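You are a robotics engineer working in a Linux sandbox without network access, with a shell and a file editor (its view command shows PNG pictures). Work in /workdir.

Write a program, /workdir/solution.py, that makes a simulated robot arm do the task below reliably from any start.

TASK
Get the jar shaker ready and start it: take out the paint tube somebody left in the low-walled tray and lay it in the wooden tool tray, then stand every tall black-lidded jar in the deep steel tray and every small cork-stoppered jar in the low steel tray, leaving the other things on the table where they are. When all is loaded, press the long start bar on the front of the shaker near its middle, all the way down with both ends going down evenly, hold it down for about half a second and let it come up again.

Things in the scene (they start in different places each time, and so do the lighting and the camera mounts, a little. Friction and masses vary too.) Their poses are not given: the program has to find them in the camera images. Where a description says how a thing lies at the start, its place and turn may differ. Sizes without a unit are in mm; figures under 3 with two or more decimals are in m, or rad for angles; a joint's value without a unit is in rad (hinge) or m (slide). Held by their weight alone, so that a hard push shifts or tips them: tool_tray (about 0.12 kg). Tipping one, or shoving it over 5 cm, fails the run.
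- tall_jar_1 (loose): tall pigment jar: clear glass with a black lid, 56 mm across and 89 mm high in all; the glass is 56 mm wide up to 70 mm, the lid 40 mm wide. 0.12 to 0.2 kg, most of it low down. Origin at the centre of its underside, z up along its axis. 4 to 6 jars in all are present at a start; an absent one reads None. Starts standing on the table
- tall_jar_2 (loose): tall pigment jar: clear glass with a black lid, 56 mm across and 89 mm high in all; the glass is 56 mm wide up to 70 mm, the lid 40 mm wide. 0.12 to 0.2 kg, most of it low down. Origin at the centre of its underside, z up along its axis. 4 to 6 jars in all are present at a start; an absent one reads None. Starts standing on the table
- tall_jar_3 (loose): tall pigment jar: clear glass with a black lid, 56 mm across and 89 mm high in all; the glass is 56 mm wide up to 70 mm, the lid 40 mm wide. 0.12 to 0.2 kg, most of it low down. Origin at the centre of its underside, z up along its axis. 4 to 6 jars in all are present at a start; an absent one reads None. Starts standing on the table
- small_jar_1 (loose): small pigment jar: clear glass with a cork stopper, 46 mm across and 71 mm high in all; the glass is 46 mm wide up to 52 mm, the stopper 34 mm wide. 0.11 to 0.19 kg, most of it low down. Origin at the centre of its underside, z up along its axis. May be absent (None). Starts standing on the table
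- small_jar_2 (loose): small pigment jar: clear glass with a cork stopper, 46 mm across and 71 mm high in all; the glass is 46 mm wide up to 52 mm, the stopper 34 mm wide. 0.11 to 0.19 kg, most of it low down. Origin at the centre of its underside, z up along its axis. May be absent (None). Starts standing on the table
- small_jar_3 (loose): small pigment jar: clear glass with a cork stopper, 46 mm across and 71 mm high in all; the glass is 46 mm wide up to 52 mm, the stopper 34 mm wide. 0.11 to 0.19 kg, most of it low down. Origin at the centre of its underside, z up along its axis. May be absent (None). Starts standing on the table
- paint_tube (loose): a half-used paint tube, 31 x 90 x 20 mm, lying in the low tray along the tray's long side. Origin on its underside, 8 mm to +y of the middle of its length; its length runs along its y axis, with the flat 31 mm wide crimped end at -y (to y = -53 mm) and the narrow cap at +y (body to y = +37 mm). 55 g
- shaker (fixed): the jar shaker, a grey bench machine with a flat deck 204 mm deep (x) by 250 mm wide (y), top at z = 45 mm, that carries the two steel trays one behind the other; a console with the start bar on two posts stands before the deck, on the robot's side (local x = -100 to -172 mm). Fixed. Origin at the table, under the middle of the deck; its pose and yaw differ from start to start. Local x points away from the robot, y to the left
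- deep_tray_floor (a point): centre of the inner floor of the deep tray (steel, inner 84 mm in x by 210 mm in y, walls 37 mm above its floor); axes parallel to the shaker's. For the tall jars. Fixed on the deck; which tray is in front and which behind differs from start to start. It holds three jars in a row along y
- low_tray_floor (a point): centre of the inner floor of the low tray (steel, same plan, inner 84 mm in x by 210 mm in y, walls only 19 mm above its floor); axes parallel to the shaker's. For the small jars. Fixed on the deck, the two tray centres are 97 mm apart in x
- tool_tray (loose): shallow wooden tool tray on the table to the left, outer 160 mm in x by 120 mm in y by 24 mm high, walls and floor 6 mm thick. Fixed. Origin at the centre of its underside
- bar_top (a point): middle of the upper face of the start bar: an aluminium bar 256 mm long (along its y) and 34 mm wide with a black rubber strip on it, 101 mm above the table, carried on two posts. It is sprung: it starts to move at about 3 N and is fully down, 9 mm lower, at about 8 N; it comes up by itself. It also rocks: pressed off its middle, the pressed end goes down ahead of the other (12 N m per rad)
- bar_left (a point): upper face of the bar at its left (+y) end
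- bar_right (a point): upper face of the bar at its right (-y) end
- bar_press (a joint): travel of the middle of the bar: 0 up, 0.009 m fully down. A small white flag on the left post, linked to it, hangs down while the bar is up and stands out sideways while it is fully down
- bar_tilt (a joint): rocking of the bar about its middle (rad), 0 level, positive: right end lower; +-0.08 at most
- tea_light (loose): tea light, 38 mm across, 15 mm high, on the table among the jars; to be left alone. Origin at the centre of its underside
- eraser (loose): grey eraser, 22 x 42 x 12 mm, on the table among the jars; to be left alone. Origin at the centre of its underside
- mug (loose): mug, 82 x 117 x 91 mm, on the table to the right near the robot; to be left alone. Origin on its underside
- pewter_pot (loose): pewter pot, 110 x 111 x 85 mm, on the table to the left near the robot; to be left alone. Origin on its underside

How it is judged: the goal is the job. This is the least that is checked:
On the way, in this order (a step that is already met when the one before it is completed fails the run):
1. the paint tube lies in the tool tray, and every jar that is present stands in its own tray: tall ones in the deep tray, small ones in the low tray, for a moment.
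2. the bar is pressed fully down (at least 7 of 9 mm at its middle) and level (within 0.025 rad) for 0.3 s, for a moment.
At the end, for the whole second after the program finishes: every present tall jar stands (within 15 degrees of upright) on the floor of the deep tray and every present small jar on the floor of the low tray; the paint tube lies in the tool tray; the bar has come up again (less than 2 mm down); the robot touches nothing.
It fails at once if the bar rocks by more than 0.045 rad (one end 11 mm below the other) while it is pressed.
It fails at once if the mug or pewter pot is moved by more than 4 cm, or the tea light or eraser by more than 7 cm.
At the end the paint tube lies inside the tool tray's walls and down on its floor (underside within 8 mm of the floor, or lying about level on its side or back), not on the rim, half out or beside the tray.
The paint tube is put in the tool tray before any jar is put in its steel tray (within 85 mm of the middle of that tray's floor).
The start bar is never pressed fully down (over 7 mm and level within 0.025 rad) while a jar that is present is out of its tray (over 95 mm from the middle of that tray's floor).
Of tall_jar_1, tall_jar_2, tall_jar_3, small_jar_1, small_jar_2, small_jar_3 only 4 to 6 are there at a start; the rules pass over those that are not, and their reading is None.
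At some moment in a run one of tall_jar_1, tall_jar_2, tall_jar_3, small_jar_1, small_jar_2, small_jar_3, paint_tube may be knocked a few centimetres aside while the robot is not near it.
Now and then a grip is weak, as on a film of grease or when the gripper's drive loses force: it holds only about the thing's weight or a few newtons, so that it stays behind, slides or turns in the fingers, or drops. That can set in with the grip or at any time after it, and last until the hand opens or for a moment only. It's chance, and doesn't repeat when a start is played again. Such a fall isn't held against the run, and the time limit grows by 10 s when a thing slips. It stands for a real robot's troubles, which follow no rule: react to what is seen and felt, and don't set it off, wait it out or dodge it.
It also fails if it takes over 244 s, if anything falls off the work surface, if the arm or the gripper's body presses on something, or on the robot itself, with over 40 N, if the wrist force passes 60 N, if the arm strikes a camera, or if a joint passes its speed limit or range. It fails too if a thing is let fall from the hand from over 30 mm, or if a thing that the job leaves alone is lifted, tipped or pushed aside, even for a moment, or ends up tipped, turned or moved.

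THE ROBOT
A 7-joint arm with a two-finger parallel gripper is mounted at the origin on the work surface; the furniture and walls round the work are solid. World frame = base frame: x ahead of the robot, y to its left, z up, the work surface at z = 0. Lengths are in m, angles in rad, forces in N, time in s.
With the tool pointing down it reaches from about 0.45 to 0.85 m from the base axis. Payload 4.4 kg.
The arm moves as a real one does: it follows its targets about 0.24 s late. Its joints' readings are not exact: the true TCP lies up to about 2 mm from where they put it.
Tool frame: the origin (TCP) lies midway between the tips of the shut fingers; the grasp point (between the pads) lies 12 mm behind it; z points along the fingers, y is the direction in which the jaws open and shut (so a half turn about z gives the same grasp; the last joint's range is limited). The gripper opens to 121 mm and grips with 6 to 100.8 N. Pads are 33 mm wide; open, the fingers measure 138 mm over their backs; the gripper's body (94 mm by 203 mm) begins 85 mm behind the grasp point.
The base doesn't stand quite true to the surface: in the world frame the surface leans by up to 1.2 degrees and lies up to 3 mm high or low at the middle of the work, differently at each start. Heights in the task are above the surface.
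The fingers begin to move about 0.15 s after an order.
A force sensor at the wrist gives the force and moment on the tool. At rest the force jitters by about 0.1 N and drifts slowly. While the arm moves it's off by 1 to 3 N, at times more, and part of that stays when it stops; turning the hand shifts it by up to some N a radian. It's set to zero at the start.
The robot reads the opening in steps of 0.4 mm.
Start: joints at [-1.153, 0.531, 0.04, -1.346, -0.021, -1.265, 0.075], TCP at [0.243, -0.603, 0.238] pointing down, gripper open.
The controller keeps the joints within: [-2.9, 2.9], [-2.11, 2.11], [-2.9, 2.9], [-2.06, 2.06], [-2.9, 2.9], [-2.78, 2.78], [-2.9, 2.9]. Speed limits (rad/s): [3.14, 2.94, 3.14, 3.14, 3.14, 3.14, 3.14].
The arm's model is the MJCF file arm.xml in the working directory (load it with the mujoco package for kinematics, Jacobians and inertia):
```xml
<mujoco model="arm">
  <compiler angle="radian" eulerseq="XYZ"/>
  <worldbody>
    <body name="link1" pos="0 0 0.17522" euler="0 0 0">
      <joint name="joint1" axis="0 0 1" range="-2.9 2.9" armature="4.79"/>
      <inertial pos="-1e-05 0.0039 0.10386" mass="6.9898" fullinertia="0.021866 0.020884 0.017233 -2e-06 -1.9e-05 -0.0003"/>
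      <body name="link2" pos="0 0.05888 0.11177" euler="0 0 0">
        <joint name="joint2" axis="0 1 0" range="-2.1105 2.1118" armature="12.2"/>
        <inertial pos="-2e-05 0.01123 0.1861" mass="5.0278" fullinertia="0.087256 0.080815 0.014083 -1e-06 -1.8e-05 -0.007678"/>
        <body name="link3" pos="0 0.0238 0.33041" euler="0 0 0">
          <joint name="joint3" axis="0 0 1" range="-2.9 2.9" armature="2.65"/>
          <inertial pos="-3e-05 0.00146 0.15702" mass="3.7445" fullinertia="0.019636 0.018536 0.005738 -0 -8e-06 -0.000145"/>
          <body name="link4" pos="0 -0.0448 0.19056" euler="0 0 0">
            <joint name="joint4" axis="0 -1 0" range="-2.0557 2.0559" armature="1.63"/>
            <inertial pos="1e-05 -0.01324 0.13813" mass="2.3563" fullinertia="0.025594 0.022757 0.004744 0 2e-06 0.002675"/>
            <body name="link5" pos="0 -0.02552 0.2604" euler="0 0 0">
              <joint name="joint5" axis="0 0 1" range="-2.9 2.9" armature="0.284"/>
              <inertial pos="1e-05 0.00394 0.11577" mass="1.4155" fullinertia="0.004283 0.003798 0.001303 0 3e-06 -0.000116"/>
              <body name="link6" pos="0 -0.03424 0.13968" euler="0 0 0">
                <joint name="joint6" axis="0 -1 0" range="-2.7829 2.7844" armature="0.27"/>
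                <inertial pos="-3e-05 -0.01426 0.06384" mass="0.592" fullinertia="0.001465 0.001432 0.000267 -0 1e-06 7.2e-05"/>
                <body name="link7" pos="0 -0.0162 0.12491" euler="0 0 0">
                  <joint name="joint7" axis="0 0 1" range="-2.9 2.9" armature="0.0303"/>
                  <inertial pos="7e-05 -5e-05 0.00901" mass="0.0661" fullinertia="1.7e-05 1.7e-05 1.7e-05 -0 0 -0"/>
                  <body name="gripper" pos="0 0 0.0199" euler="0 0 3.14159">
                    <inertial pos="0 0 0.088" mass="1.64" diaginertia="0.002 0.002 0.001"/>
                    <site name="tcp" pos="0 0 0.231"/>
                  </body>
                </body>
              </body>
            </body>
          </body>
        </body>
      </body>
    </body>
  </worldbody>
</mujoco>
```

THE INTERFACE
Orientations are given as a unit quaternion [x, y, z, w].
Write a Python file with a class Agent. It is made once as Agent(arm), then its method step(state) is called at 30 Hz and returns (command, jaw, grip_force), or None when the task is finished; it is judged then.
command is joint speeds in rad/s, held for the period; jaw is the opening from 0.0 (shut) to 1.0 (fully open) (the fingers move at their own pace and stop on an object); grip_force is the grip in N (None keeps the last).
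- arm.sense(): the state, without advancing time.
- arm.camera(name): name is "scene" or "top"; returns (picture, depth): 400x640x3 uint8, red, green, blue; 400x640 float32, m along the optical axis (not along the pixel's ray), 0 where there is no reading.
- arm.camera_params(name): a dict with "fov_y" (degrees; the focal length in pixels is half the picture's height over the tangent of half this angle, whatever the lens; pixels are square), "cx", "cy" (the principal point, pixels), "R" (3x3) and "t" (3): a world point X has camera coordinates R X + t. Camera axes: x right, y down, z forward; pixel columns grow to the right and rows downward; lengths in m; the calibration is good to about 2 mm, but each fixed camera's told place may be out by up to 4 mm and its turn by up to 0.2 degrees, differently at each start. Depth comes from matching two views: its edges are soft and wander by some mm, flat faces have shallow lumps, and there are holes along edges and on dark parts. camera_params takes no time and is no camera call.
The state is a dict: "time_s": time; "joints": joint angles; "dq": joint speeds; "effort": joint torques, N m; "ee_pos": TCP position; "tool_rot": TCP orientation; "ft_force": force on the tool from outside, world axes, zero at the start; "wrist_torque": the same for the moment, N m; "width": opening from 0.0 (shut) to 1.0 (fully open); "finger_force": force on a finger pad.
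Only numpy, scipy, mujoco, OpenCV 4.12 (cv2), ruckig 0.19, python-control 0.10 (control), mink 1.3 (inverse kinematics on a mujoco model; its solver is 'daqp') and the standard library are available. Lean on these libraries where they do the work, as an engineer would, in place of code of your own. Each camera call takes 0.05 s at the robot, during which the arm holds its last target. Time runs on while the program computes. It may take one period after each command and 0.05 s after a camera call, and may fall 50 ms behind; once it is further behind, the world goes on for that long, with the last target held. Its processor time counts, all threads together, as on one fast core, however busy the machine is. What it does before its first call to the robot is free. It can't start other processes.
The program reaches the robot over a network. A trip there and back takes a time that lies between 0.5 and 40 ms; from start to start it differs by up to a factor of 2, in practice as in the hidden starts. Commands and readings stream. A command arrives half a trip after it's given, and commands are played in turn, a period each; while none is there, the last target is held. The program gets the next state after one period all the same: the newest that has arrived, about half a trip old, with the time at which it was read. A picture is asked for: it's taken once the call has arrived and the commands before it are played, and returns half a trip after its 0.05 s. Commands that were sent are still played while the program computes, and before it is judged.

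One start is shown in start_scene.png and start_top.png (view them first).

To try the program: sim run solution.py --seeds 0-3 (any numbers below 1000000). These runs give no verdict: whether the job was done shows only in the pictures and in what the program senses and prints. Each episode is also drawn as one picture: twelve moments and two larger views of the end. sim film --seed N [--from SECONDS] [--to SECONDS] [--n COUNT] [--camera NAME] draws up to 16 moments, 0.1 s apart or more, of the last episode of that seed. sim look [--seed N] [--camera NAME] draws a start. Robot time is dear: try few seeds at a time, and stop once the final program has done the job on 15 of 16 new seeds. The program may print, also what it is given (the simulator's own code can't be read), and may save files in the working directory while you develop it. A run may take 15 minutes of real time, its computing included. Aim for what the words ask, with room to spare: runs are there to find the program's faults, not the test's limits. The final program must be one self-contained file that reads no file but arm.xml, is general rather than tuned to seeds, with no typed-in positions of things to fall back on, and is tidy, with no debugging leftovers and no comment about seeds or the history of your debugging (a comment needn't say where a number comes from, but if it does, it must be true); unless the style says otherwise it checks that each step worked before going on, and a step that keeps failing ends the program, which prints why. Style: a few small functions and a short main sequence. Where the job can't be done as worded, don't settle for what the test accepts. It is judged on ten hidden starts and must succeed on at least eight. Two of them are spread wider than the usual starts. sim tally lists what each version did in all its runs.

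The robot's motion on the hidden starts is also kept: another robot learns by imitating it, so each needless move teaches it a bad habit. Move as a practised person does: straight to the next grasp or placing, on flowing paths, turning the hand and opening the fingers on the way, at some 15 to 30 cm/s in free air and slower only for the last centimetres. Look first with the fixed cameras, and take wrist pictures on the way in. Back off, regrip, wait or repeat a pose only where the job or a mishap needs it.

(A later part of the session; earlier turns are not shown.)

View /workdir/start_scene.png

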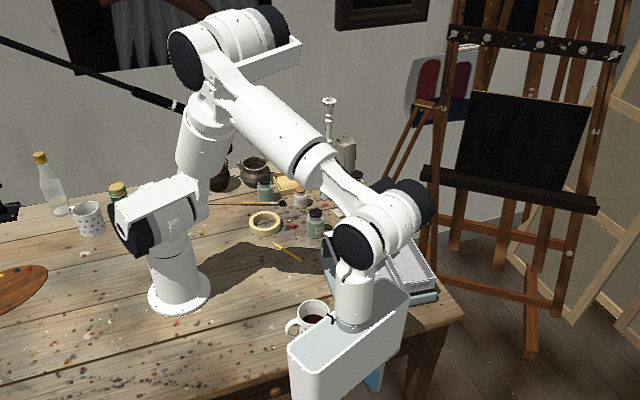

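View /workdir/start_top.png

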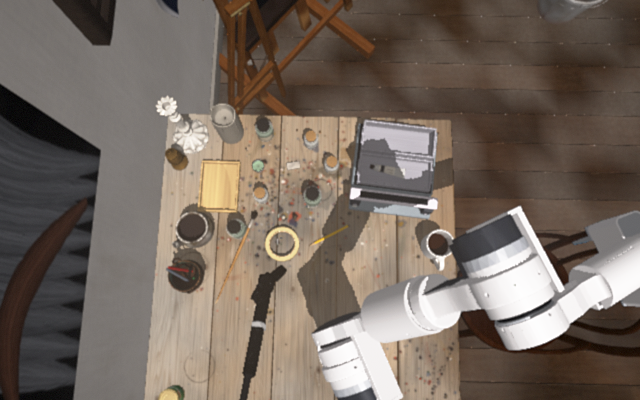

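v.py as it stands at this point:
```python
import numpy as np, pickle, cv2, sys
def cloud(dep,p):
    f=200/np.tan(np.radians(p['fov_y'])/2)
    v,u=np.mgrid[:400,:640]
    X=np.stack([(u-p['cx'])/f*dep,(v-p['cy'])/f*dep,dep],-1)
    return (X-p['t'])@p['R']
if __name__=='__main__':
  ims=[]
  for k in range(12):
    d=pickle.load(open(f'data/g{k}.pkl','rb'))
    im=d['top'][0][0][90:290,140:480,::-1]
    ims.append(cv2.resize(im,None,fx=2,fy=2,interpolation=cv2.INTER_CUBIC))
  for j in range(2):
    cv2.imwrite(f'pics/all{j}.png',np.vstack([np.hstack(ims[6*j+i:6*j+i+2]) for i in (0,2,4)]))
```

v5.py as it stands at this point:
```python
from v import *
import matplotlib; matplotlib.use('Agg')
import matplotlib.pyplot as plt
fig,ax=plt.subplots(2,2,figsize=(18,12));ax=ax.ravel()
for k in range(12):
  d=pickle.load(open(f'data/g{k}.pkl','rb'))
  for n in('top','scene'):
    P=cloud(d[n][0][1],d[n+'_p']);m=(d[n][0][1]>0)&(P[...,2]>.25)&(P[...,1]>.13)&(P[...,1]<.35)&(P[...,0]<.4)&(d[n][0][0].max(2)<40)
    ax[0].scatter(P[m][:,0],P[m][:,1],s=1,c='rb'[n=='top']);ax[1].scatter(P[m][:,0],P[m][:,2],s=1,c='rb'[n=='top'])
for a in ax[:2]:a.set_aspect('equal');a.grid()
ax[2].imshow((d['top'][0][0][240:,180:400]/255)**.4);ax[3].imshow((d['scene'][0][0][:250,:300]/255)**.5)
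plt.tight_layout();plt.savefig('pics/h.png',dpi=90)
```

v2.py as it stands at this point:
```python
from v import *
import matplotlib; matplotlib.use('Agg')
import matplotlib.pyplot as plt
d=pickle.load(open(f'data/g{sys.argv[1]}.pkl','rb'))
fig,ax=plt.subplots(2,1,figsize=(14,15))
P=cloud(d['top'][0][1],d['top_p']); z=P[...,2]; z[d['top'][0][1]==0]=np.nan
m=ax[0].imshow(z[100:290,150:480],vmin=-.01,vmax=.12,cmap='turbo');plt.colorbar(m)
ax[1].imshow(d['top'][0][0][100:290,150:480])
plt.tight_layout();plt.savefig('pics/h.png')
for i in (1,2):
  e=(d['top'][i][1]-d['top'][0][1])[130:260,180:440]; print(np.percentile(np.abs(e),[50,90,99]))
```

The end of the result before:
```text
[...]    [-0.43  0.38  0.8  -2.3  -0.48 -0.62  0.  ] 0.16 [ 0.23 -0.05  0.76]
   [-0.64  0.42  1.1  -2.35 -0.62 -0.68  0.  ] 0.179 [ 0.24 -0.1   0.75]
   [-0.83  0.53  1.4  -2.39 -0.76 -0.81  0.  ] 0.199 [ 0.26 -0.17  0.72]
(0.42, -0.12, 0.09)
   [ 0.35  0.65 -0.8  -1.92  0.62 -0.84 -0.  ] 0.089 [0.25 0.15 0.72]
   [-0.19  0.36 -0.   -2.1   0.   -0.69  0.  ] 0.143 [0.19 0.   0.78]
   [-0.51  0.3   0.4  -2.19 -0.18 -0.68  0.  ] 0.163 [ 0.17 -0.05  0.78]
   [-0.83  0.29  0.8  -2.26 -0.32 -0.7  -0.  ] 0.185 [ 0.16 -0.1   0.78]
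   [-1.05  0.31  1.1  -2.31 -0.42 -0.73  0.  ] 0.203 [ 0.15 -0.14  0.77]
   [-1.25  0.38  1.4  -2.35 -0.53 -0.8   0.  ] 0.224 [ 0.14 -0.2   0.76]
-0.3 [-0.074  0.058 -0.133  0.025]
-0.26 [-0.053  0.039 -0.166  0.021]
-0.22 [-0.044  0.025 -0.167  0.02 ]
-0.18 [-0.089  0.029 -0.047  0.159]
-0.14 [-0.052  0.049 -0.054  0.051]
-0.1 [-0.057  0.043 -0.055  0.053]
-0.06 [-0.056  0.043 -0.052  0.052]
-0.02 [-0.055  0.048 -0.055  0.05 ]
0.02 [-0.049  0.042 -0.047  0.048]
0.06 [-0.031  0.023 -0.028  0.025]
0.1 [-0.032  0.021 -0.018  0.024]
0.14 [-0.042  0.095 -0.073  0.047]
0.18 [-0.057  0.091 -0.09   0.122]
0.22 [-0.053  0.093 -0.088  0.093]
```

```bash
cd /workdir; cat > v7.py <<'E'
from v import *
ims=[]
for k in range(12):
    d=pickle.load(open(f'data/g{k}.pkl','rb'));im=d['top'][0][0][110:260,160:360].astype('f4')
    ch=(im[...,0]-im[...,2])/(im.sum(2)+1)
    if k%2==0:ims.append((im.astype('u1'),ch))
log,D=pickle.load(open('ident.pkl','rb'));im=D['scene'][0][130:280,240:440].astype('f4');ims.append((im.astype('u1'),(im[...,0]-im[...,2])/(im.sum(2)+1)))
im=cv2.imread('start_top.png')[110:260,160:360,::-1].astype('f4');ims.append((im.astype('u1'),(im[...,0]-im[...,2])/(im.sum(2)+1)))
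import matplotlib; matplotlib.use('Agg')
import matplotlib.pyplot as plt
fig,ax=plt.subplots(4,4,figsize=(20,15));ax=ax.ravel()
for i,(a,b) in enumerate(ims):
    ax[2*i].imshow(a);m=ax[2*i+1].imshow(b,cmap='turbo',vmin=0,vmax=.35)
plt.colorbar(m);plt.tight_layout();plt.savefig('pics/h.png',dpi=90)
E
python v7.py
```

View /workdir/pics/h.png

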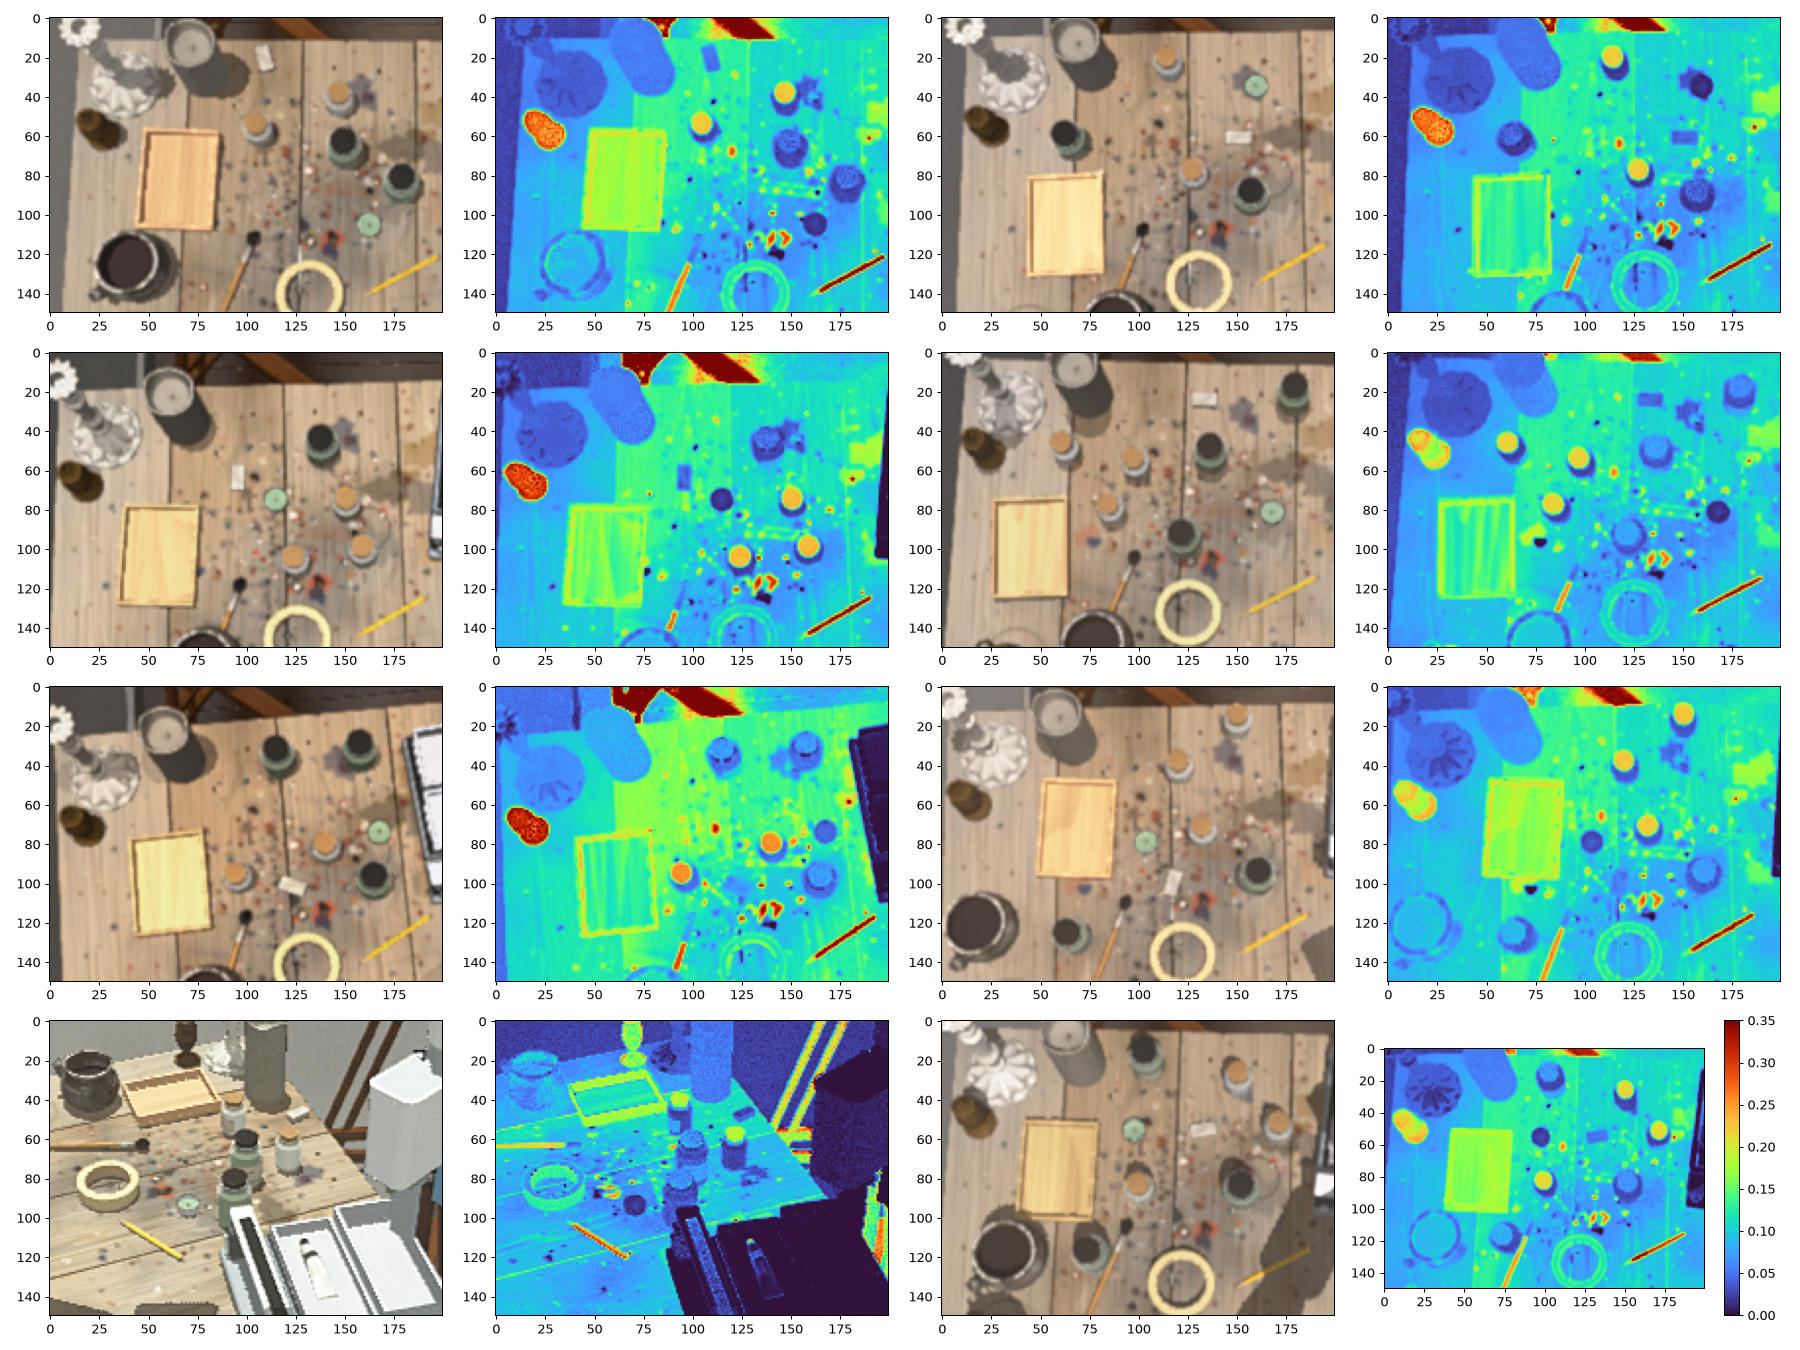

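```bash
cd /workdir; cat > per.py <<'E'
from dataclasses import dataclass

import cv2
import mink
import mujoco
import numpy as np
from scipy.ndimage import gaussian_filter1d, maximum_filter
from scipy.spatial.transform import Rotation, Slerp

cv2.setNumThreads(1)

DT = 1 / 30
JAW_SPAN = 0.121
WORK_MIDDLE, WORK_HALF = np.array([0.53, 0.10]), np.array([0.33, 0.48])   # the part of the table within reach
TRAY_FLOOR, BAR_TOP, TOOL_FLOOR = 0.048, 0.101, 0.006
TRAY_BEHIND_BAR = (0.090, 0.187)


@dataclass(frozen=True)
class Kind:
    name: str
    width: float     # where it is gripped
    height: float
    lid: float       # diameter of the lid or stopper
    grip: float      # height of the fingertips above its underside


TALL = Kind("tall jar", 0.056, 0.089, 0.040, 0.045)
SMALL = Kind("small jar", 0.046, 0.071, 0.034, 0.027)
TUBE = Kind("paint tube", 0.026, 0.020, 0.0, 0.003)


class Failure(Exception):
    """The job cannot go on; the message says why."""


def heading(angle):
    return np.array([np.cos(angle), np.sin(angle)])


def axes(angle):
    """Rows are the x and y axes of a plane frame turned by angle."""
    return np.array([heading(angle), heading(angle + np.pi / 2)])


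# ---------------------------------------------------------------- seeing

class Camera:
    """A fixed camera. Positions are in the table frame: the world frame tipped to lie on the surface."""

    def __init__(self, arm, name):
        self.arm, self.name = arm, name
        params = arm.camera_params(name)
        self.focal = 200 / np.tan(np.radians(params["fov_y"]) / 2)
        self.centre = np.array([params["cx"], params["cy"]])
        self.R = np.array(params["R"])
        self.eye = -self.R.T @ params["t"]
        self.bias = 0.0     # height at which the depth image shows the surface
        rows, cols = np.mgrid[:400, :640]
        self.rays = self.ray(np.dstack([cols, rows])).astype(np.float32)

    def ray(self, pixel):
        flat = (pixel - self.centre) / self.focal
        return flat @ self.R[:2] + self.R[2]

    def pixel(self, point):
        local = (point - self.eye) @ self.R.T
        return local[..., :2] / local[..., 2:] * self.focal + self.centre

    def shoot(self):
        self.rgb, self.depth = self.arm.camera(self.name)
        self.develop()

    def develop(self):
        self.cloud = self.rays * np.where(self.depth > 0, self.depth, np.nan)[..., None] + self.eye.astype(np.float32)
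        self.height = self.cloud[..., 2] - np.float32(self.bias)
        red, green, blue = cv2.split(self.rgb.astype(np.float32))
        self.grey = (red + green + blue + 1) / 3
        self.warmth = (red - blue) / (3 * self.grey)

    def surface(self):
        """Slopes of the table and its height at the middle of the work, as this camera sees them."""
        points = self.cloud[::2, ::2].reshape(-1, 3) - [*WORK_MIDDLE, 0]
        points = points[(np.abs(points + [0.15, 0, 0]) < [0.35, 0.45, 0.03]).all(1)]
        terms, keep = np.c_[points[:, :2], np.ones(len(points))], slice(None)
        for band in (0.015, 0.010, 0.007, 0.007, 0.007):
            plane = np.linalg.lstsq(terms[keep], points[keep, 2], rcond=None)[0]
            keep = np.abs(terms @ plane - points[:, 2]) < band
        return plane

    def rebase(self, table, bias):
        self.R, self.eye, self.bias = self.R @ table.rot, table.rot.T @ (self.eye - table.origin), bias
        self.rays = (self.rays @ table.rot).astype(np.float32)
        self.develop()

    def plan_view(self, images, xy, angle, height, half, cell):
        """The images redrawn on a level grid about xy: rows along its x axis, columns along its y axis."""
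        n = np.round(np.asarray(half) / cell).astype(int)
        corners = np.array([[-1, -1], [-1, 1], [1, 1], [1, -1]]) * n
        seen = self.pixel(np.c_[xy + corners * cell @ axes(angle), np.full(4, height)])
        warp = cv2.getPerspectiveTransform(np.float32(seen), np.float32(corners + n)[:, ::-1].copy())
        return [cv2.warpPerspective(image, warp, tuple(2 * n[::-1] + 1), borderMode=cv2.BORDER_REPLICATE)
                for image in images]


def draw(half, cell, ground, boxes):
    """A pattern made of (x0, x1, half width, shade) boxes, softened as the cameras soften edges."""
    x, y = np.meshgrid(*[np.arange(-n, n + 1) * cell for n in np.round(np.asarray(half) / cell)], indexing="ij")
    pattern = np.full(x.shape, float(ground))
    for x0, x1, width, shade in boxes:
        cover = np.clip(np.minimum(x - x0, x1 - x) / 0.005 + 0.5, 0, 1) * np.clip((width - np.abs(y)) / 0.005 + 0.5, 0, 1)
        pattern += cover * (shade - pattern)
    return np.float32(pattern)


def match(camera, layers, size, height, xy, reach, angles):
    """Best (score, xy, angle) of a flat pattern within reach of xy; layers pairs each image with its drawing."""
    images = [np.nan_to_num(image) for image, _ in layers]
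    for cell in (0.003, 0.001):
        patterns = [draw(size, cell, *drawing) for _, drawing in layers]
        found = []
        for angle in angles:
            views = camera.plan_view(images, xy, angle, height, np.add(size, reach), cell)
            fit = np.mean([cv2.matchTemplate(v, p, cv2.TM_CCOEFF_NORMED) for v, p in zip(views, patterns)], 0)
            at = np.unravel_index(fit.argmax(), fit.shape)
            found.append((fit[at], xy + (at - (np.array(fit.shape) - 1) / 2) * cell @ axes(angle), angle))
        score, xy, angle = max(found, key=lambda f: f[0])
        reach, angles = 0.006, angle + np.linspace(-0.06, 0.06, 9)
    return score, xy, angle


def find_bar(camera):
    """Middle of the start bar and the direction of its length: a black strip on a bright, high bar."""
    look = (0.4, [(-0.128, 0.128, 0.017, 1), (-0.099, 0.099, 0.0085, 0)])
    rise = (0, [(-0.128, 0.128, 0.017, 1)])
    layers = [(camera.grey, look), (np.clip(camera.height, 0.06, 0.1), rise)]
    score, xy, angle = match(camera, layers, (0.138, 0.026), BAR_TOP, WORK_MIDDLE, WORK_HALF[::-1],
                             np.pi / 2 + np.arange(-0.6, 0.61, 0.06))
    return score, xy, angle


def find_tool_tray(camera):
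    """Middle of the tool tray and the direction of its length: a bright, warm rectangle with a rim."""
    plate = (0, [(-0.08, 0.08, 0.06, 1)])
    rim = (0, [(-0.083, 0.083, 0.063, 1), (-0.071, 0.071, 0.051, 0.4)])
    layers = [(camera.grey * camera.warmth, plate), (camera.warmth, plate), (np.clip(camera.height, -0.005, 0.02), rim)]
    return match(camera, layers, (0.095, 0.075), 0.02, WORK_MIDDLE, WORK_HALF, np.arange(-0.8, 0.81, 0.1))


def find_tube(camera, floor, xy, reach, angles):
    """Middle of the tube and the direction of its cap: a white body with a dark band and a dark cap."""
    look = (0.7, [(-0.053, 0.037, 0.011, 1), (0.011, 0.019, 0.010, 0.1), (0.040, 0.053, 0.007, 0)])
    return match(camera, [(camera.grey, look)], (0.060, 0.016), floor + 0.014, xy, reach, angles)


def find_jars(camera, kind):
    """(x, y, z of the underside) of the standing jars of a kind, from their lids."""
    image = -np.log(camera.grey + 20) if kind is TALL else camera.warmth
    radius = 0.53 * kind.lid * camera.focal / np.linalg.norm(camera.eye - [*WORK_MIDDLE, kind.height])
    n = int(radius + 3.5)
    ring = np.hypot(*np.mgrid[-n:n + 1, -n:n + 1])
    disc = np.float32(np.clip((radius - ring) / 2 + 0.5, 0, 1))
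    fit = np.pad(cv2.matchTemplate(image, disc, cv2.TM_CCOEFF_NORMED), n)
    peaks = (fit > 0.5) & (fit == cv2.dilate(fit, np.ones((n, n), np.uint8)))
    jars = []
    for row, col in np.argwhere(peaks[2 * n:-2 * n, 2 * n:-2 * n]) + 2 * n:
        on_lid = lambda im: im[row - n:row + n + 1, col - n:col + n + 1][ring < 0.6 * radius]
        heights = on_lid(camera.height)
        if np.isfinite(heights).sum() < 5:
            continue
        rise = np.nanmedian(heights) + 0.005 - kind.height
        floor = min((0.0, TRAY_FLOOR), key=lambda f: abs(f - rise))
        if abs(rise - floor) > 0.025:
            continue
        ray = camera.ray(np.array([col + vertex(fit[row, col - 1:col + 2]), row + vertex(fit[row - 1:row + 2, col])]))
        lid = camera.eye + ray * (floor + kind.height - 0.0095 - camera.eye[2]) / ray[2]
        if (np.abs(lid[:2] - WORK_MIDDLE) > WORK_HALF).any():
            continue
        near = np.s_[row - 2 * n:row + 2 * n + 1, col - 2 * n:col + 2 * n + 1]
        level = camera.cloud[near][np.abs(camera.height[near] - rise - kind.height) < 0.016]
        apart = np.linalg.norm(level[:, :2] - lid[:2], axis=1)
        crowd = np.sum((apart > 0.032) & (apart < 0.044)) / max(np.sum(apart < 0.025), 1)
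        jars.append(np.r_[lid[:2], floor, fit[row, col], rise - floor, crowd, on_lid(camera.grey).mean(), on_lid(camera.warmth).mean()])
    return jars


def vertex(three):
    """Offset of the top of the parabola through three samples."""
    return 0.5 * (three[0] - three[2]) / min(three[0] - 2 * three[1] + three[2], -1e-6)


class Table:
    """The table frame, from both cameras' view of the surface. Their depth is less exact than the
    surface's nominal height, so it mainly supplies the slopes."""

    def __init__(self, cameras):
        planes = np.array([camera.surface() for camera in cameras])
        slope_x, slope_y, height = planes.mean(0)
        self.rot = Rotation.from_rotvec([slope_y, -slope_x, 0]).as_matrix()
        self.origin = np.array([*WORK_MIDDLE, np.clip(0.3 * height, -0.003, 0.003)]) - self.rot @ [*WORK_MIDDLE, 0]
        for camera, plane in zip(cameras, planes):
            camera.rebase(self, plane[2] - np.clip(0.3 * height, -0.003, 0.003))
E
cat > tp.py <<'E'
from per import *
import pickle,time
np.set_printoptions(precision=3,suppress=True,linewidth=160)
class A:
    def __init__(s,d):s.d=d
    def camera(s,n):return s.d[n][0]
    def camera_params(s,n):return s.d[n+'_p']
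for k in range(12):
    a=A(pickle.load(open(f'data/g{k}.pkl','rb')));cs=[Camera(a,n) for n in('top','scene')]
    for c in cs:c.shoot()
    T=Table(cs);top=cs[0];t0=time.time()
    b=find_bar(top);t1=time.time();tt=find_tool_tray(top);t2=time.time()
    print(k,[round(c.bias,4) for c in cs],b,tt)
    print('   ',[find_tube(top,TRAY_FLOOR,b[1]+heading(b[2]-np.pi/2)*o,(.06,.025),b[2]+np.arange(-.5,.51,.1)) for o in TRAY_BEHIND_BAR]);t3=time.time()
    for c in cs:
      for K in(TALL,SMALL):
        for j in find_jars(c,K):print('     ',c.name,K.name,j)
    print('   t',t1-t0,t2-t1,t3-t2,(time.time()-t3)/4)
E
python tp.py | sed 's/np.float[0-9]*//g;s/array//g'
```

```text
0 [(0.0038), (0.0015)] ((0.8425081), ([ 0.435, -0.147]), (1.435796326794896)) ((0.77763516), ([0.484, 0.41 ]), (-0.04500000000000022))
    [((0.7704846), ([ 0.523, -0.138]), (1.475796326794896)), ((0.5460043), ([ 0.605, -0.101]), (1.395796326794896))]
      top tall jar [ 0.627  0.374  0.     0.503  0.011  0.25  80.596  0.053]
      top tall jar [ 0.532  0.149  0.     0.888  0.     0.    47.962  0.044]
      top tall jar [ 0.476  0.06   0.     0.874  0.007  0.    48.404  0.044]
      top small jar [  0.615   0.157   0.      0.847  -0.002   0.    139.811   0.223]
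      top small jar [ 0.552  0.529  0.048  0.666 -0.011  0.    56.775  0.267]
      top small jar [  0.566   0.286   0.      0.782   0.002   0.    140.333   0.223]
      top small jar [  0.521  -0.143   0.      0.614  -0.006   1.241 221.324   0.034]
      top small jar [ 0.444 -0.061  0.048  0.556 -0.012  0.496 79.162  0.01 ]
      top small jar [ 0.44  -0.09   0.048  0.52  -0.01   0.421 74.135  0.012]
      top small jar [ 0.437 -0.106  0.048  0.534 -0.016  0.507 75.153  0.01 ]
      top small jar [ 0.435 -0.127  0.048  0.525 -0.016  0.596 75.342  0.011]
      top small jar [ 0.431 -0.153  0.048  0.501 -0.017  0.49  69.892  0.01 ]
      top small jar [ 0.426 -0.186  0.048  0.518 -0.014  0.554 74.694  0.011]
      top small jar [ 0.424 -0.203  0.048  0.508 -0.014  0.577 78.622  0.009]
      top small jar [ 0.42  -0.224  0.048  0.515 -0.015  0.449 78.126  0.01 ]
      scene tall jar [ 0.336  0.492  0.     0.524 -0.023  1.036 70.789  0.052]
      scene tall jar [ 0.218  0.435  0.     0.521 -0.016  0.164 61.469  0.05 ]
   t 0.32683873176574707 0.44826841354370117 0.0877077579498291 0.011395692825317383
1 [(-0.0056), (0.001)] ((0.82178617), ([ 0.426, -0.129]), (1.7057963267948957)) ((0.81699675), ([0.4  , 0.479]), (-0.0550000000000002))
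    [((0.45950782), ([ 0.506, -0.094]), (1.3907963267948957)), ((0.8064176), ([ 0.612, -0.117]), (1.6907963267948956))]
      top tall jar [ 0.632  0.352  0.     0.578  0.007  0.341 73.503  0.07 ]
      top tall jar [ 0.548  0.254  0.     0.878  0.006  0.    48.066  0.056]
      top tall jar [ 0.48   0.184  0.     0.878  0.005  0.    48.137  0.06 ]
      top tall jar [ 0.413  0.251  0.     0.867  0.001  0.    48.044  0.059]
      top small jar [  0.614   0.143   0.      0.842   0.001   0.    143.532   0.241]
      top small jar [  0.61   -0.113   0.      0.57    0.      0.901 204.874   0.047]
      top small jar [ 0.546  0.531  0.048  0.66  -0.013  0.    62.369  0.285]
      top small jar [  0.505   0.351   0.      0.736   0.005   0.    143.874   0.24 ]
      top small jar [ 0.429 -0.206  0.048  0.527 -0.01   0.463 95.775  0.024]
      top small jar [  0.439   0.062   0.      0.85    0.005   0.    144.063   0.241]
      top small jar [ 0.427 -0.16   0.048  0.593 -0.012  0.592 62.595  0.031]
      top small jar [ 0.421 -0.115  0.048  0.575 -0.012  0.477 62.477  0.029]
      top small jar [ 0.413 -0.048  0.048  0.615 -0.011  0.504 64.739  0.03 ]
      scene tall jar [ 0.557  0.529  0.     0.664 -0.001  0.018 48.68   0.285]
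      scene tall jar [ 0.223  0.447  0.     0.505 -0.01   0.209 31.313  0.188]
      scene tall jar [ 0.555  0.26   0.     0.637  0.005  0.444 34.776  0.061]
      scene tall jar [ 0.563 -0.196  0.     0.599 -0.015  1.136 81.435  0.015]
      scene small jar [ 0.564  0.55   0.     0.611  0.016  0.733 45.288  0.274]
      scene small jar [ 0.295  0.389  0.     0.546 -0.004  0.294 31.874  0.132]
      scene small jar [  0.442   0.065   0.      0.828   0.003   0.298 131.847   0.236]
   t 0.3207435607910156 0.46101999282836914 0.08989834785461426 0.012124180793762207
2 [(0.0004), (-0.0057)] ((0.8240677), ([ 0.415, -0.174]), (1.585796326794896)) ((0.71060514), ([0.397, 0.406]), (0.029999999999999777))
    [((0.55020726), ([ 0.484, -0.105]), (1.4457963267948961)), ((0.79931945), ([ 0.601, -0.175]), (1.640796326794896))]
      top tall jar [ 0.64   0.341  0.     0.624  0.01   0.283 71.398  0.05 ]
      top tall jar [ 0.622  0.37   0.     0.52  -0.003  0.265 76.585  0.047]
      top tall jar [ 0.529  0.399  0.     0.886  0.003  0.    49.064  0.042]
      top tall jar [ 0.437  0.114  0.     0.916  0.007  0.    49.778  0.039]
      top small jar [  0.659   0.245   0.      0.776  -0.001   0.    143.243   0.221]
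      top small jar [  0.601  -0.179   0.      0.606   0.003   0.632 229.441   0.026]
      top small jar [ 0.547  0.525  0.048  0.671 -0.014  0.    62.144  0.268]
      top small jar [  0.476   0.205   0.      0.827   0.002   0.    145.072   0.221]
      top small jar [ 0.414 -0.223  0.048  0.563 -0.01   0.648 71.505  0.001]
      top small jar [ 0.412 -0.111  0.048  0.541 -0.01   0.517 69.991  0.002]
      top small jar [ 0.412 -0.173  0.048  0.529 -0.012  0.516 79.64   0.001]
      top small jar [  0.41   -0.071   0.048   0.538  -0.013   0.281 220.351  -0.001]
      scene tall jar [ 0.435  0.115  0.     0.816  0.001  0.    39.041  0.044]
      scene small jar [  0.475   0.208   0.      0.674   0.008   0.057 135.288   0.209]
      scene small jar [  0.598  -0.159   0.      0.511   0.002   0.454 154.306   0.024]
      scene small jar [ 0.285 -0.267  0.     0.547 -0.021  3.625 13.658  0.41 ]
   t 0.3442671298980713 0.5167016983032227 0.0904080867767334 0.011159837245941162
3 [(0.0016), (-0.0004)] ((0.79275227), ([ 0.424, -0.146]), (1.465796326794896)) ((0.72500706), ([0.396, 0.42 ]), (-0.015000000000000221))
    [((0.58840674), ([ 0.496, -0.107]), (1.5057963267948957)), ((0.76383924), ([ 0.607, -0.171]), (1.4507963267948958))]
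      top tall jar [ 0.645  0.345  0.     0.511  0.004  0.576 57.912  0.06 ]
      top tall jar [ 0.626  0.127  0.     0.833  0.006  0.    46.982  0.052]
      top tall jar [ 0.535  0.138  0.     0.851  0.004  0.    47.281  0.049]
      top small jar [  0.669   0.205   0.      0.666   0.006   0.    142.297   0.234]
      top small jar [  0.605  -0.177   0.      0.622  -0.001   1.137 220.477   0.04 ]
      top small jar [  0.549  -0.229   0.      0.503   0.002   1.114 151.      0.008]
      top small jar [ 0.552  0.53   0.048  0.662 -0.005  0.    46.18   0.279]
      top small jar [  0.506   0.211   0.      0.693  -0.002   0.    142.883   0.234]
      top small jar [  0.432  -0.053   0.048   0.557  -0.015   0.23  108.288   0.008]
      top small jar [ 0.43  -0.066  0.048  0.56  -0.014  0.455 75.613  0.007]
      top small jar [ 0.427 -0.093  0.048  0.541 -0.013  0.529 63.09   0.005]
      top small jar [ 0.422 -0.14   0.048  0.571 -0.012  0.493 72.162  0.005]
      top small jar [ 0.419 -0.164  0.048  0.535 -0.011  0.477 61.64   0.004]
      top small jar [ 0.416 -0.188  0.048  0.543 -0.014  0.568 63.613  0.002]
      top small jar [ 0.414 -0.21   0.048  0.526 -0.015  0.632 71.856  0.005]
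      top small jar [ 0.269 -0.291  0.     0.617 -0.024  0.505 29.378  0.496]
      scene tall jar [ 0.217  0.434  0.     0.584 -0.008  0.404 29.456  0.11 ]
      scene tall jar [  0.258  -0.276   0.      0.546  -0.018   0.429 134.075   0.032]
      scene small jar [  0.498   0.217   0.      0.507   0.008   0.6   123.495   0.176]
   t 0.3276350498199463 0.5143520832061768 0.09777092933654785 0.011589288711547852
4 [(-0.0096), (0.0012)] ((0.7616937), ([ 0.436, -0.132]), (1.450796326794896)) ((0.76503754), ([0.434, 0.415]), (-0.04500000000000022))
    [((0.81357986), ([ 0.524, -0.147]), (1.535796326794896)), ((0.44358432), ([ 0.644, -0.106]), (0.890796326794896))]
      top tall jar [  0.641   0.506   0.      0.563   0.015   0.    108.76    0.04 ]
      top tall jar [ 0.633  0.345  0.     0.604  0.022  0.356 55.842  0.056]
      top tall jar [ 0.618  0.372  0.     0.503  0.021  0.353 61.044  0.054]
      top tall jar [ 0.598  0.156  0.     0.873  0.003  0.    47.918  0.047]
      top small jar [ 0.545  0.527  0.048  0.635 -0.011  0.    60.559  0.293]
      top small jar [  0.523  -0.145   0.      0.58   -0.003   1.013 221.622   0.025]
      top small jar [  0.52   -0.188   0.      0.538  -0.014   1.492 233.532   0.012]
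      top small jar [ 0.535  0.513  0.     0.594 -0.024  0.25  36.108  0.297]
      top small jar [  0.508   0.12    0.      0.806   0.005   0.    150.739   0.232]
      top small jar [ 0.442 -0.053  0.048  0.523 -0.014  0.552 61.874  0.001]
      top small jar [ 0.439 -0.078  0.048  0.525 -0.01   0.48  65.901  0.002]
      top small jar [ 0.435 -0.111  0.048  0.541 -0.015  0.549 67.901  0.002]
      top small jar [ 0.43  -0.162  0.048  0.523 -0.009  0.579 60.847  0.003]
      top small jar [  0.432   0.098   0.      0.88    0.009   0.    151.117   0.232]
      top small jar [  0.42    0.203   0.      0.852  -0.002   0.    150.847   0.232]
      scene tall jar [ 0.541  0.511  0.     0.698 -0.013  0.291 57.286  0.124]
      scene tall jar [ 0.213  0.435  0.     0.523 -0.013  0.351 49.272  0.068]
      scene tall jar [ 0.6    0.164  0.     0.848  0.005  0.    52.17   0.047]
      scene small jar [ 0.561  0.572  0.     0.681  0.022  9.857 66.586  0.146]
      scene small jar [  0.421   0.104   0.      0.594  -0.001   0.111 126.676   0.165]
   t 0.3231625556945801 0.4573690891265869 0.08897566795349121 0.011283636093139648
5 [(-0.0038), (0.0001)] ((0.7671503), ([ 0.434, -0.12 ]), (1.510796326794896)) ((0.64138365), ([0.449, 0.403]), (0.029999999999999777))
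    [((0.4387889), ([ 0.503, -0.093]), (2.070796326794896)), ((0.7863331), ([ 0.617, -0.135]), (1.580796326794896))]
      top tall jar [  0.644   0.524   0.      0.551   0.004   0.696 100.485   0.055]
      top tall jar [ 0.635  0.346  0.     0.559  0.008  0.302 60.591  0.067]
      top tall jar [ 0.621  0.376  0.     0.558  0.01   0.367 57.246  0.065]
      top tall jar [ 0.588  0.18   0.     0.823  0.003  0.    49.298  0.057]
      top tall jar [ 0.457  0.206  0.     0.867  0.006  0.    49.263  0.058]
      top tall jar [ 0.419  0.096  0.     0.866  0.003  0.    49.474  0.059]
      top small jar [  0.651   0.099   0.      0.816  -0.002   0.    152.018   0.243]
      top small jar [  0.615  -0.13    0.      0.549  -0.006   1.012 203.171   0.031]
      top small jar [  0.593   0.28    0.      0.733  -0.013   0.    152.18    0.242]
      top small jar [ 0.547  0.526  0.048  0.654 -0.015  0.    61.135  0.302]
      top small jar [  0.506   0.307   0.      0.724   0.003   0.    153.829   0.241]
      top small jar [ 0.436 -0.04   0.048  0.533 -0.011  0.405 61.378  0.025]
      top small jar [ 0.427 -0.193  0.048  0.523 -0.011  0.457 61.784  0.022]
      scene tall jar [ 0.259  0.352  0.     0.525 -0.019  4.273 21.313  0.138]
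      scene tall jar [ 0.458  0.206  0.     0.71   0.002  0.024 30.694  0.059]
      scene tall jar [ 0.422  0.099  0.     0.767  0.006  0.    34.803  0.065]
   t 0.3347475528717041 0.46655869483947754 0.09109711647033691 0.011573851108551025
6 [(0.0057), (0.0065)] ((0.7876415), ([ 0.429, -0.157]), (1.540796326794896)) ((0.75695926), ([0.4  , 0.453]), (0.06999999999999976))
    [((0.44968647), ([ 0.537, -0.123]), (0.980796326794896)), ((0.71557873), ([ 0.619, -0.193]), (1.640796326794896))]
      top tall jar [ 0.656  0.04   0.     0.895  0.002  0.    59.877  0.062]
      top tall jar [ 0.639  0.346  0.     0.596  0.005  0.25  65.801  0.066]
      top tall jar [  0.61   -0.159   0.      0.513  -0.012   0.508 181.012   0.014]
      top tall jar [ 0.555  0.17   0.     0.885  0.004  0.    62.006  0.073]
      top tall jar [ 0.418  0.209  0.     0.898  0.003  0.    63.012  0.076]
      top tall jar [ 0.279 -0.285  0.     0.514 -0.008  3.333 55.409  0.148]
      top small jar [  0.616  -0.191   0.      0.582  -0.001   1.199 208.928   0.023]
      top small jar [ 0.549  0.527  0.048  0.777 -0.01   0.    60.892  0.216]
      top small jar [  0.562   0.405   0.      0.867   0.001   0.    144.622   0.216]
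      top small jar [  0.541   0.292   0.      0.773   0.006   0.    145.216   0.216]
      top small jar [  0.466   0.328   0.      0.773  -0.001   0.    145.883   0.216]
      top small jar [ 0.43  -0.076  0.048  0.609 -0.016  0.409 83.712  0.027]
      top small jar [ 0.429 -0.099  0.048  0.568 -0.015  0.6   94.946  0.024]
      top small jar [ 0.428 -0.119  0.048  0.578 -0.015  0.548 87.883  0.024]
      top small jar [ 0.428 -0.14   0.048  0.556 -0.011  0.526 82.342  0.023]
      top small jar [ 0.427 -0.172  0.048  0.582 -0.011  0.527 87.532  0.02 ]
      top small jar [ 0.426 -0.205  0.048  0.561 -0.01   0.482 80.     0.02 ]
      top small jar [ 0.427 -0.231  0.048  0.535 -0.012  0.529 81.856  0.019]
      top small jar [ 0.276 -0.284  0.     0.666 -0.023  0.377 56.523  0.172]
      top small jar [ 0.257 -0.286  0.     0.599 -0.024  0.881 56.532  0.157]
      scene tall jar [ 0.546  0.506  0.     0.702 -0.014  0.167 58.293  0.14 ]
      scene tall jar [ 0.218  0.427  0.     0.547 -0.019  0.558 30.871  0.098]
      scene tall jar [ 0.554  0.172  0.     0.782  0.007  0.333 55.714  0.04 ]
      scene small jar [ 0.566  0.566  0.     0.675  0.019  3.68  64.081  0.153]
      scene small jar [  0.563   0.412   0.      0.623  -0.007   0.722 123.171   0.184]
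      scene small jar [ 0.254  0.278  0.     0.506 -0.013  0.497 67.586  0.093]
   t 0.3242793083190918 0.45848822593688965 0.0914754867553711 0.011675000190734863
7 [(-0.0), (0.0008)] ((0.7411728), ([ 0.434, -0.112]), (1.4957963267948962)) ((0.7983424), ([0.509, 0.348]), (0.014999999999999777))
    [((0.80078685), ([ 0.521, -0.132]), (1.5107963267948958)), ((0.44563732), ([ 0.636, -0.144]), (0.9357963267948961))]
      top tall jar [ 0.638  0.349  0.     0.589 -0.002  0.234 56.246  0.054]
      top tall jar [ 0.638  0.505  0.     0.632  0.01   0.    97.727  0.039]
      top tall jar [ 0.625  0.377  0.     0.546  0.006  0.348 57.781  0.053]
      top tall jar [ 0.471  0.124  0.     0.876  0.001  0.    46.284  0.05 ]
      top tall jar [ 0.44   0.211  0.     0.91   0.005  0.    46.404  0.05 ]
      top small jar [  0.648   0.27    0.      0.778   0.001   0.    142.281   0.23 ]
      top small jar [  0.64    0.075   0.      0.836   0.001   0.    141.837   0.23 ]
      top small jar [  0.606   0.192   0.      0.816   0.002   0.    142.452   0.231]
      top small jar [ 0.55   0.53   0.048  0.656 -0.013  0.    54.689  0.293]
      top small jar [  0.52   -0.135   0.      0.584  -0.003   1.012 226.244   0.029]
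      top small jar [ 0.439 -0.022  0.048  0.592 -0.017  0.239 71.489  0.01 ]
      top small jar [ 0.435 -0.067  0.048  0.59  -0.017  0.505 67.904  0.012]
      top small jar [ 0.434 -0.087  0.048  0.562 -0.017  0.519 67.726  0.009]
      top small jar [ 0.432 -0.114  0.048  0.574 -0.016  0.624 70.652  0.01 ]
      top small jar [ 0.428 -0.151  0.048  0.575 -0.013  0.358 77.807  0.011]
      top small jar [ 0.426 -0.185  0.048  0.581 -0.011  0.431 65.644  0.013]
      scene tall jar [ 0.438  0.21   0.     0.726  0.003  0.    53.286  0.066]
      scene tall jar [ 0.47   0.125  0.     0.83   0.001  0.    53.116  0.063]
   t 0.3256077766418457 0.4624509811401367 0.09278130531311035 0.011489033699035645
8 [(-0.0088), (-0.0028)] ((0.73554754), ([ 0.422, -0.13 ]), (1.6457963267948958)) ((0.4933041), ([0.453, 0.405]), (0.014999999999999777))
    [((0.7344378), ([ 0.51, -0.14]), (1.7157963267948957)), ((0.42505574), ([ 0.623, -0.086]), (1.0857963267948958))]
      top tall jar [ 0.634  0.084  0.     0.863  0.004  0.    46.205  0.069]
      top tall jar [ 0.637  0.216  0.     0.872  0.007  0.    46.175  0.07 ]
      top tall jar [ 0.635  0.346  0.     0.558  0.015  0.294 55.257  0.079]
      top tall jar [ 0.622  0.374  0.     0.517  0.015  0.358 59.871  0.077]
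      top tall jar [ 0.422  0.083  0.     0.899  0.006  0.    46.988  0.07 ]
      top small jar [  0.511  -0.169   0.      0.581  -0.009   1.401 228.901   0.029]
      top small jar [  0.508  -0.137   0.      0.552  -0.001   0.809 207.027   0.044]
      top small jar [ 0.548  0.527  0.048  0.646 -0.014  0.    57.631  0.312]
      top small jar [ 0.536  0.515  0.     0.593 -0.02   0.132 35.018  0.315]
      top small jar [  0.485   0.153   0.      0.821   0.005   0.    147.288   0.254]
      top small jar [  0.451   0.295   0.      0.794  -0.      0.    146.964   0.255]
      scene tall jar [ 0.643  0.223  0.     0.622  0.001  0.093 55.218  0.047]
      scene tall jar [ 0.427  0.086  0.     0.808 -0.001  0.022 55.51   0.067]
      scene small jar [  0.468   0.144   0.      0.51    0.016   1.    138.82    0.093]
   t 0.32564520835876465 0.46096277236938477 0.0901479721069336 0.011143028736114502
9 [(-0.0058), (-0.0039)] ((0.72277415), ([ 0.443, -0.173]), (1.6457963267948958)) ((0.7738161), ([0.42 , 0.501]), (-0.04500000000000022))
    [((0.73621744), ([ 0.532, -0.197]), (1.7857963267948955)), ((0.5533996), ([ 0.61 , -0.092]), (1.4307963267948958))]
      top tall jar [ 0.643  0.348  0.     0.575  0.018  0.388 59.339  0.06 ]
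      top tall jar [ 0.492  0.158  0.     0.881  0.006  0.    47.959  0.051]
      top tall jar [ 0.488  0.306  0.     0.874  0.006  0.    47.912  0.051]
      top tall jar [ 0.355  0.406  0.     0.854  0.01   0.    47.825  0.052]
      top small jar [  0.587   0.331   0.      0.773  -0.006   0.    149.775   0.232]
      top small jar [ 0.554  0.528  0.048  0.651 -0.01   0.    55.532  0.29 ]
      top small jar [  0.533  -0.223   0.      0.507  -0.006   1.407 232.072   0.018]
      top small jar [  0.53   -0.196   0.      0.565   0.002   0.775 218.36    0.033]
      top small jar [ 0.445 -0.22   0.048  0.521 -0.014  0.488 64.775  0.012]
      top small jar [ 0.441 -0.174  0.048  0.51  -0.011  0.574 67.18   0.012]
      top small jar [ 0.439 -0.143  0.048  0.533 -0.014  0.557 71.063  0.013]
      top small jar [ 0.435 -0.089  0.048  0.554 -0.014  0.371 68.757  0.012]
      top small jar [ 0.28  -0.273  0.     0.545 -0.025  0.753 32.856  0.494]
      scene tall jar [ 0.218  0.451  0.     0.517  0.001  0.692 30.048  0.109]
      scene small jar [ 0.551  0.514  0.048  0.593 -0.011  0.5   50.333  0.327]
   t 0.32341718673706055 0.4628727436065674 0.08925342559814453 0.011098980903625488
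10 [(-0.0016), (-0.0018)] ((0.78605175), ([ 0.441, -0.154]), (1.465796326794896)) ((0.7780176), ([0.511, 0.368]), (-0.0550000000000002))
    [((0.83096004), ([ 0.528, -0.158]), (1.4957963267948957)), ((0.42972946), ([ 0.646, -0.159]), (0.9057963267948959))]
      top tall jar [ 0.638  0.348  0.     0.577 -0.     0.22  98.234  0.07 ]
      top tall jar [ 0.624  0.383  0.     0.52  -0.004  0.455 96.333  0.068]
      top tall jar [ 0.422  0.08   0.     0.868  0.004  0.    64.117  0.072]
      top tall jar [ 0.336  0.373  0.     0.944  0.006  0.    66.38   0.086]
      top small jar [  0.683   0.106   0.      0.843   0.001   0.    144.964   0.226]
      top small jar [  0.608   0.203   0.      0.789   0.003   0.    145.802   0.224]
      top small jar [ 0.549  0.53   0.048  0.726 -0.011  0.    79.892  0.213]
      top small jar [  0.529  -0.163   0.      0.567  -0.002   0.812 235.459   0.027]
      top small jar [  0.526  -0.193   0.      0.574  -0.013   1.484 232.838   0.017]
      top small jar [  0.502   0.167   0.      0.796   0.004   0.    147.009   0.221]
      top small jar [ 0.446 -0.071  0.048  0.606 -0.015  0.482 80.216  0.014]
      top small jar [ 0.444 -0.094  0.048  0.516 -0.012  0.444 90.766  0.011]
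      top small jar [ 0.443 -0.113  0.048  0.531 -0.014  0.575 80.468  0.008]
      top small jar [ 0.438 -0.154  0.048  0.581 -0.014  0.567 78.595  0.008]
      top small jar [ 0.434 -0.196  0.048  0.585 -0.009  0.467 76.874  0.006]
      scene tall jar [ 0.324  0.499  0.     0.557 -0.015  0.327 82.884  0.07 ]
      scene tall jar [ 0.346  0.387  0.     0.691 -0.     0.182 67.646  0.063]
      scene tall jar [ 0.218  0.409  0.     0.51  -0.022  1.167 59.755  0.084]
      scene tall jar [ 0.427  0.091  0.     0.837  0.003  0.    60.007  0.068]
   t 0.3226144313812256 0.45682811737060547 0.08888077735900879 0.011971116065979004
11 [(-0.0007), (-0.0013)] ((0.82754207), ([ 0.41 , -0.131]), (1.435796326794896)) ((0.79555446), ([0.399, 0.434]), (0.05499999999999976))
    [((0.7020734), ([ 0.507, -0.135]), (1.5507963267948959)), ((0.56275785), ([ 0.579, -0.111]), (1.4507963267948958))]
      top tall jar [  0.661   0.396   0.048   0.578  -0.003   0.467 100.098   0.053]
      top tall jar [ 0.63   0.345  0.     0.556  0.008  0.262 67.749  0.053]
      top tall jar [ 0.585  0.29   0.     0.866  0.001  0.    44.902  0.046]
      top tall jar [ 0.541  0.526  0.     0.686 -0.001  0.    45.874  0.27 ]
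      top tall jar [  0.544  -0.1     0.      0.515  -0.022   1.121 129.191  -0.003]
      top tall jar [  0.536  -0.157   0.      0.525  -0.016   0.858 129.842  -0.003]
      top tall jar [  0.533  -0.177   0.      0.531  -0.022   1.039 128.65   -0.003]
      top tall jar [  0.53   -0.198   0.      0.531  -0.024   1.188 128.989  -0.002]
      top tall jar [  0.527  -0.22    0.      0.518  -0.022   1.279 128.038  -0.002]
      top tall jar [ 0.473  0.263  0.     0.806  0.005  0.    47.82   0.044]
      top small jar [ 0.541  0.526  0.048  0.66  -0.018  0.    47.189  0.27 ]
      top small jar [  0.498  -0.139   0.      0.596  -0.005   1.451 220.207   0.034]
      top small jar [  0.49    0.181   0.      0.817   0.008   0.    142.82    0.226]
      top small jar [  0.427   0.088   0.      0.851   0.004   0.    142.234   0.226]
      top small jar [ 0.417 -0.064  0.048  0.534 -0.014  0.571 70.18   0.004]
      top small jar [ 0.414 -0.089  0.048  0.54  -0.013  0.517 65.09   0.004]
      top small jar [ 0.408 -0.132  0.048  0.54  -0.007  0.477 62.18   0.004]
      top small jar [ 0.403 -0.177  0.048  0.562 -0.009  0.538 61.982  0.006]
      scene tall jar [ 0.528 -0.246  0.     0.625 -0.008  0.592 90.252  0.003]
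      scene small jar [ 0.244  0.261  0.     0.507 -0.019  2.    47.604  0.104]
      scene small jar [  0.428   0.091   0.      0.783   0.001   0.    126.099   0.222]
   t 0.32198476791381836 0.46086692810058594 0.08835339546203613 0.011952698230743408
```

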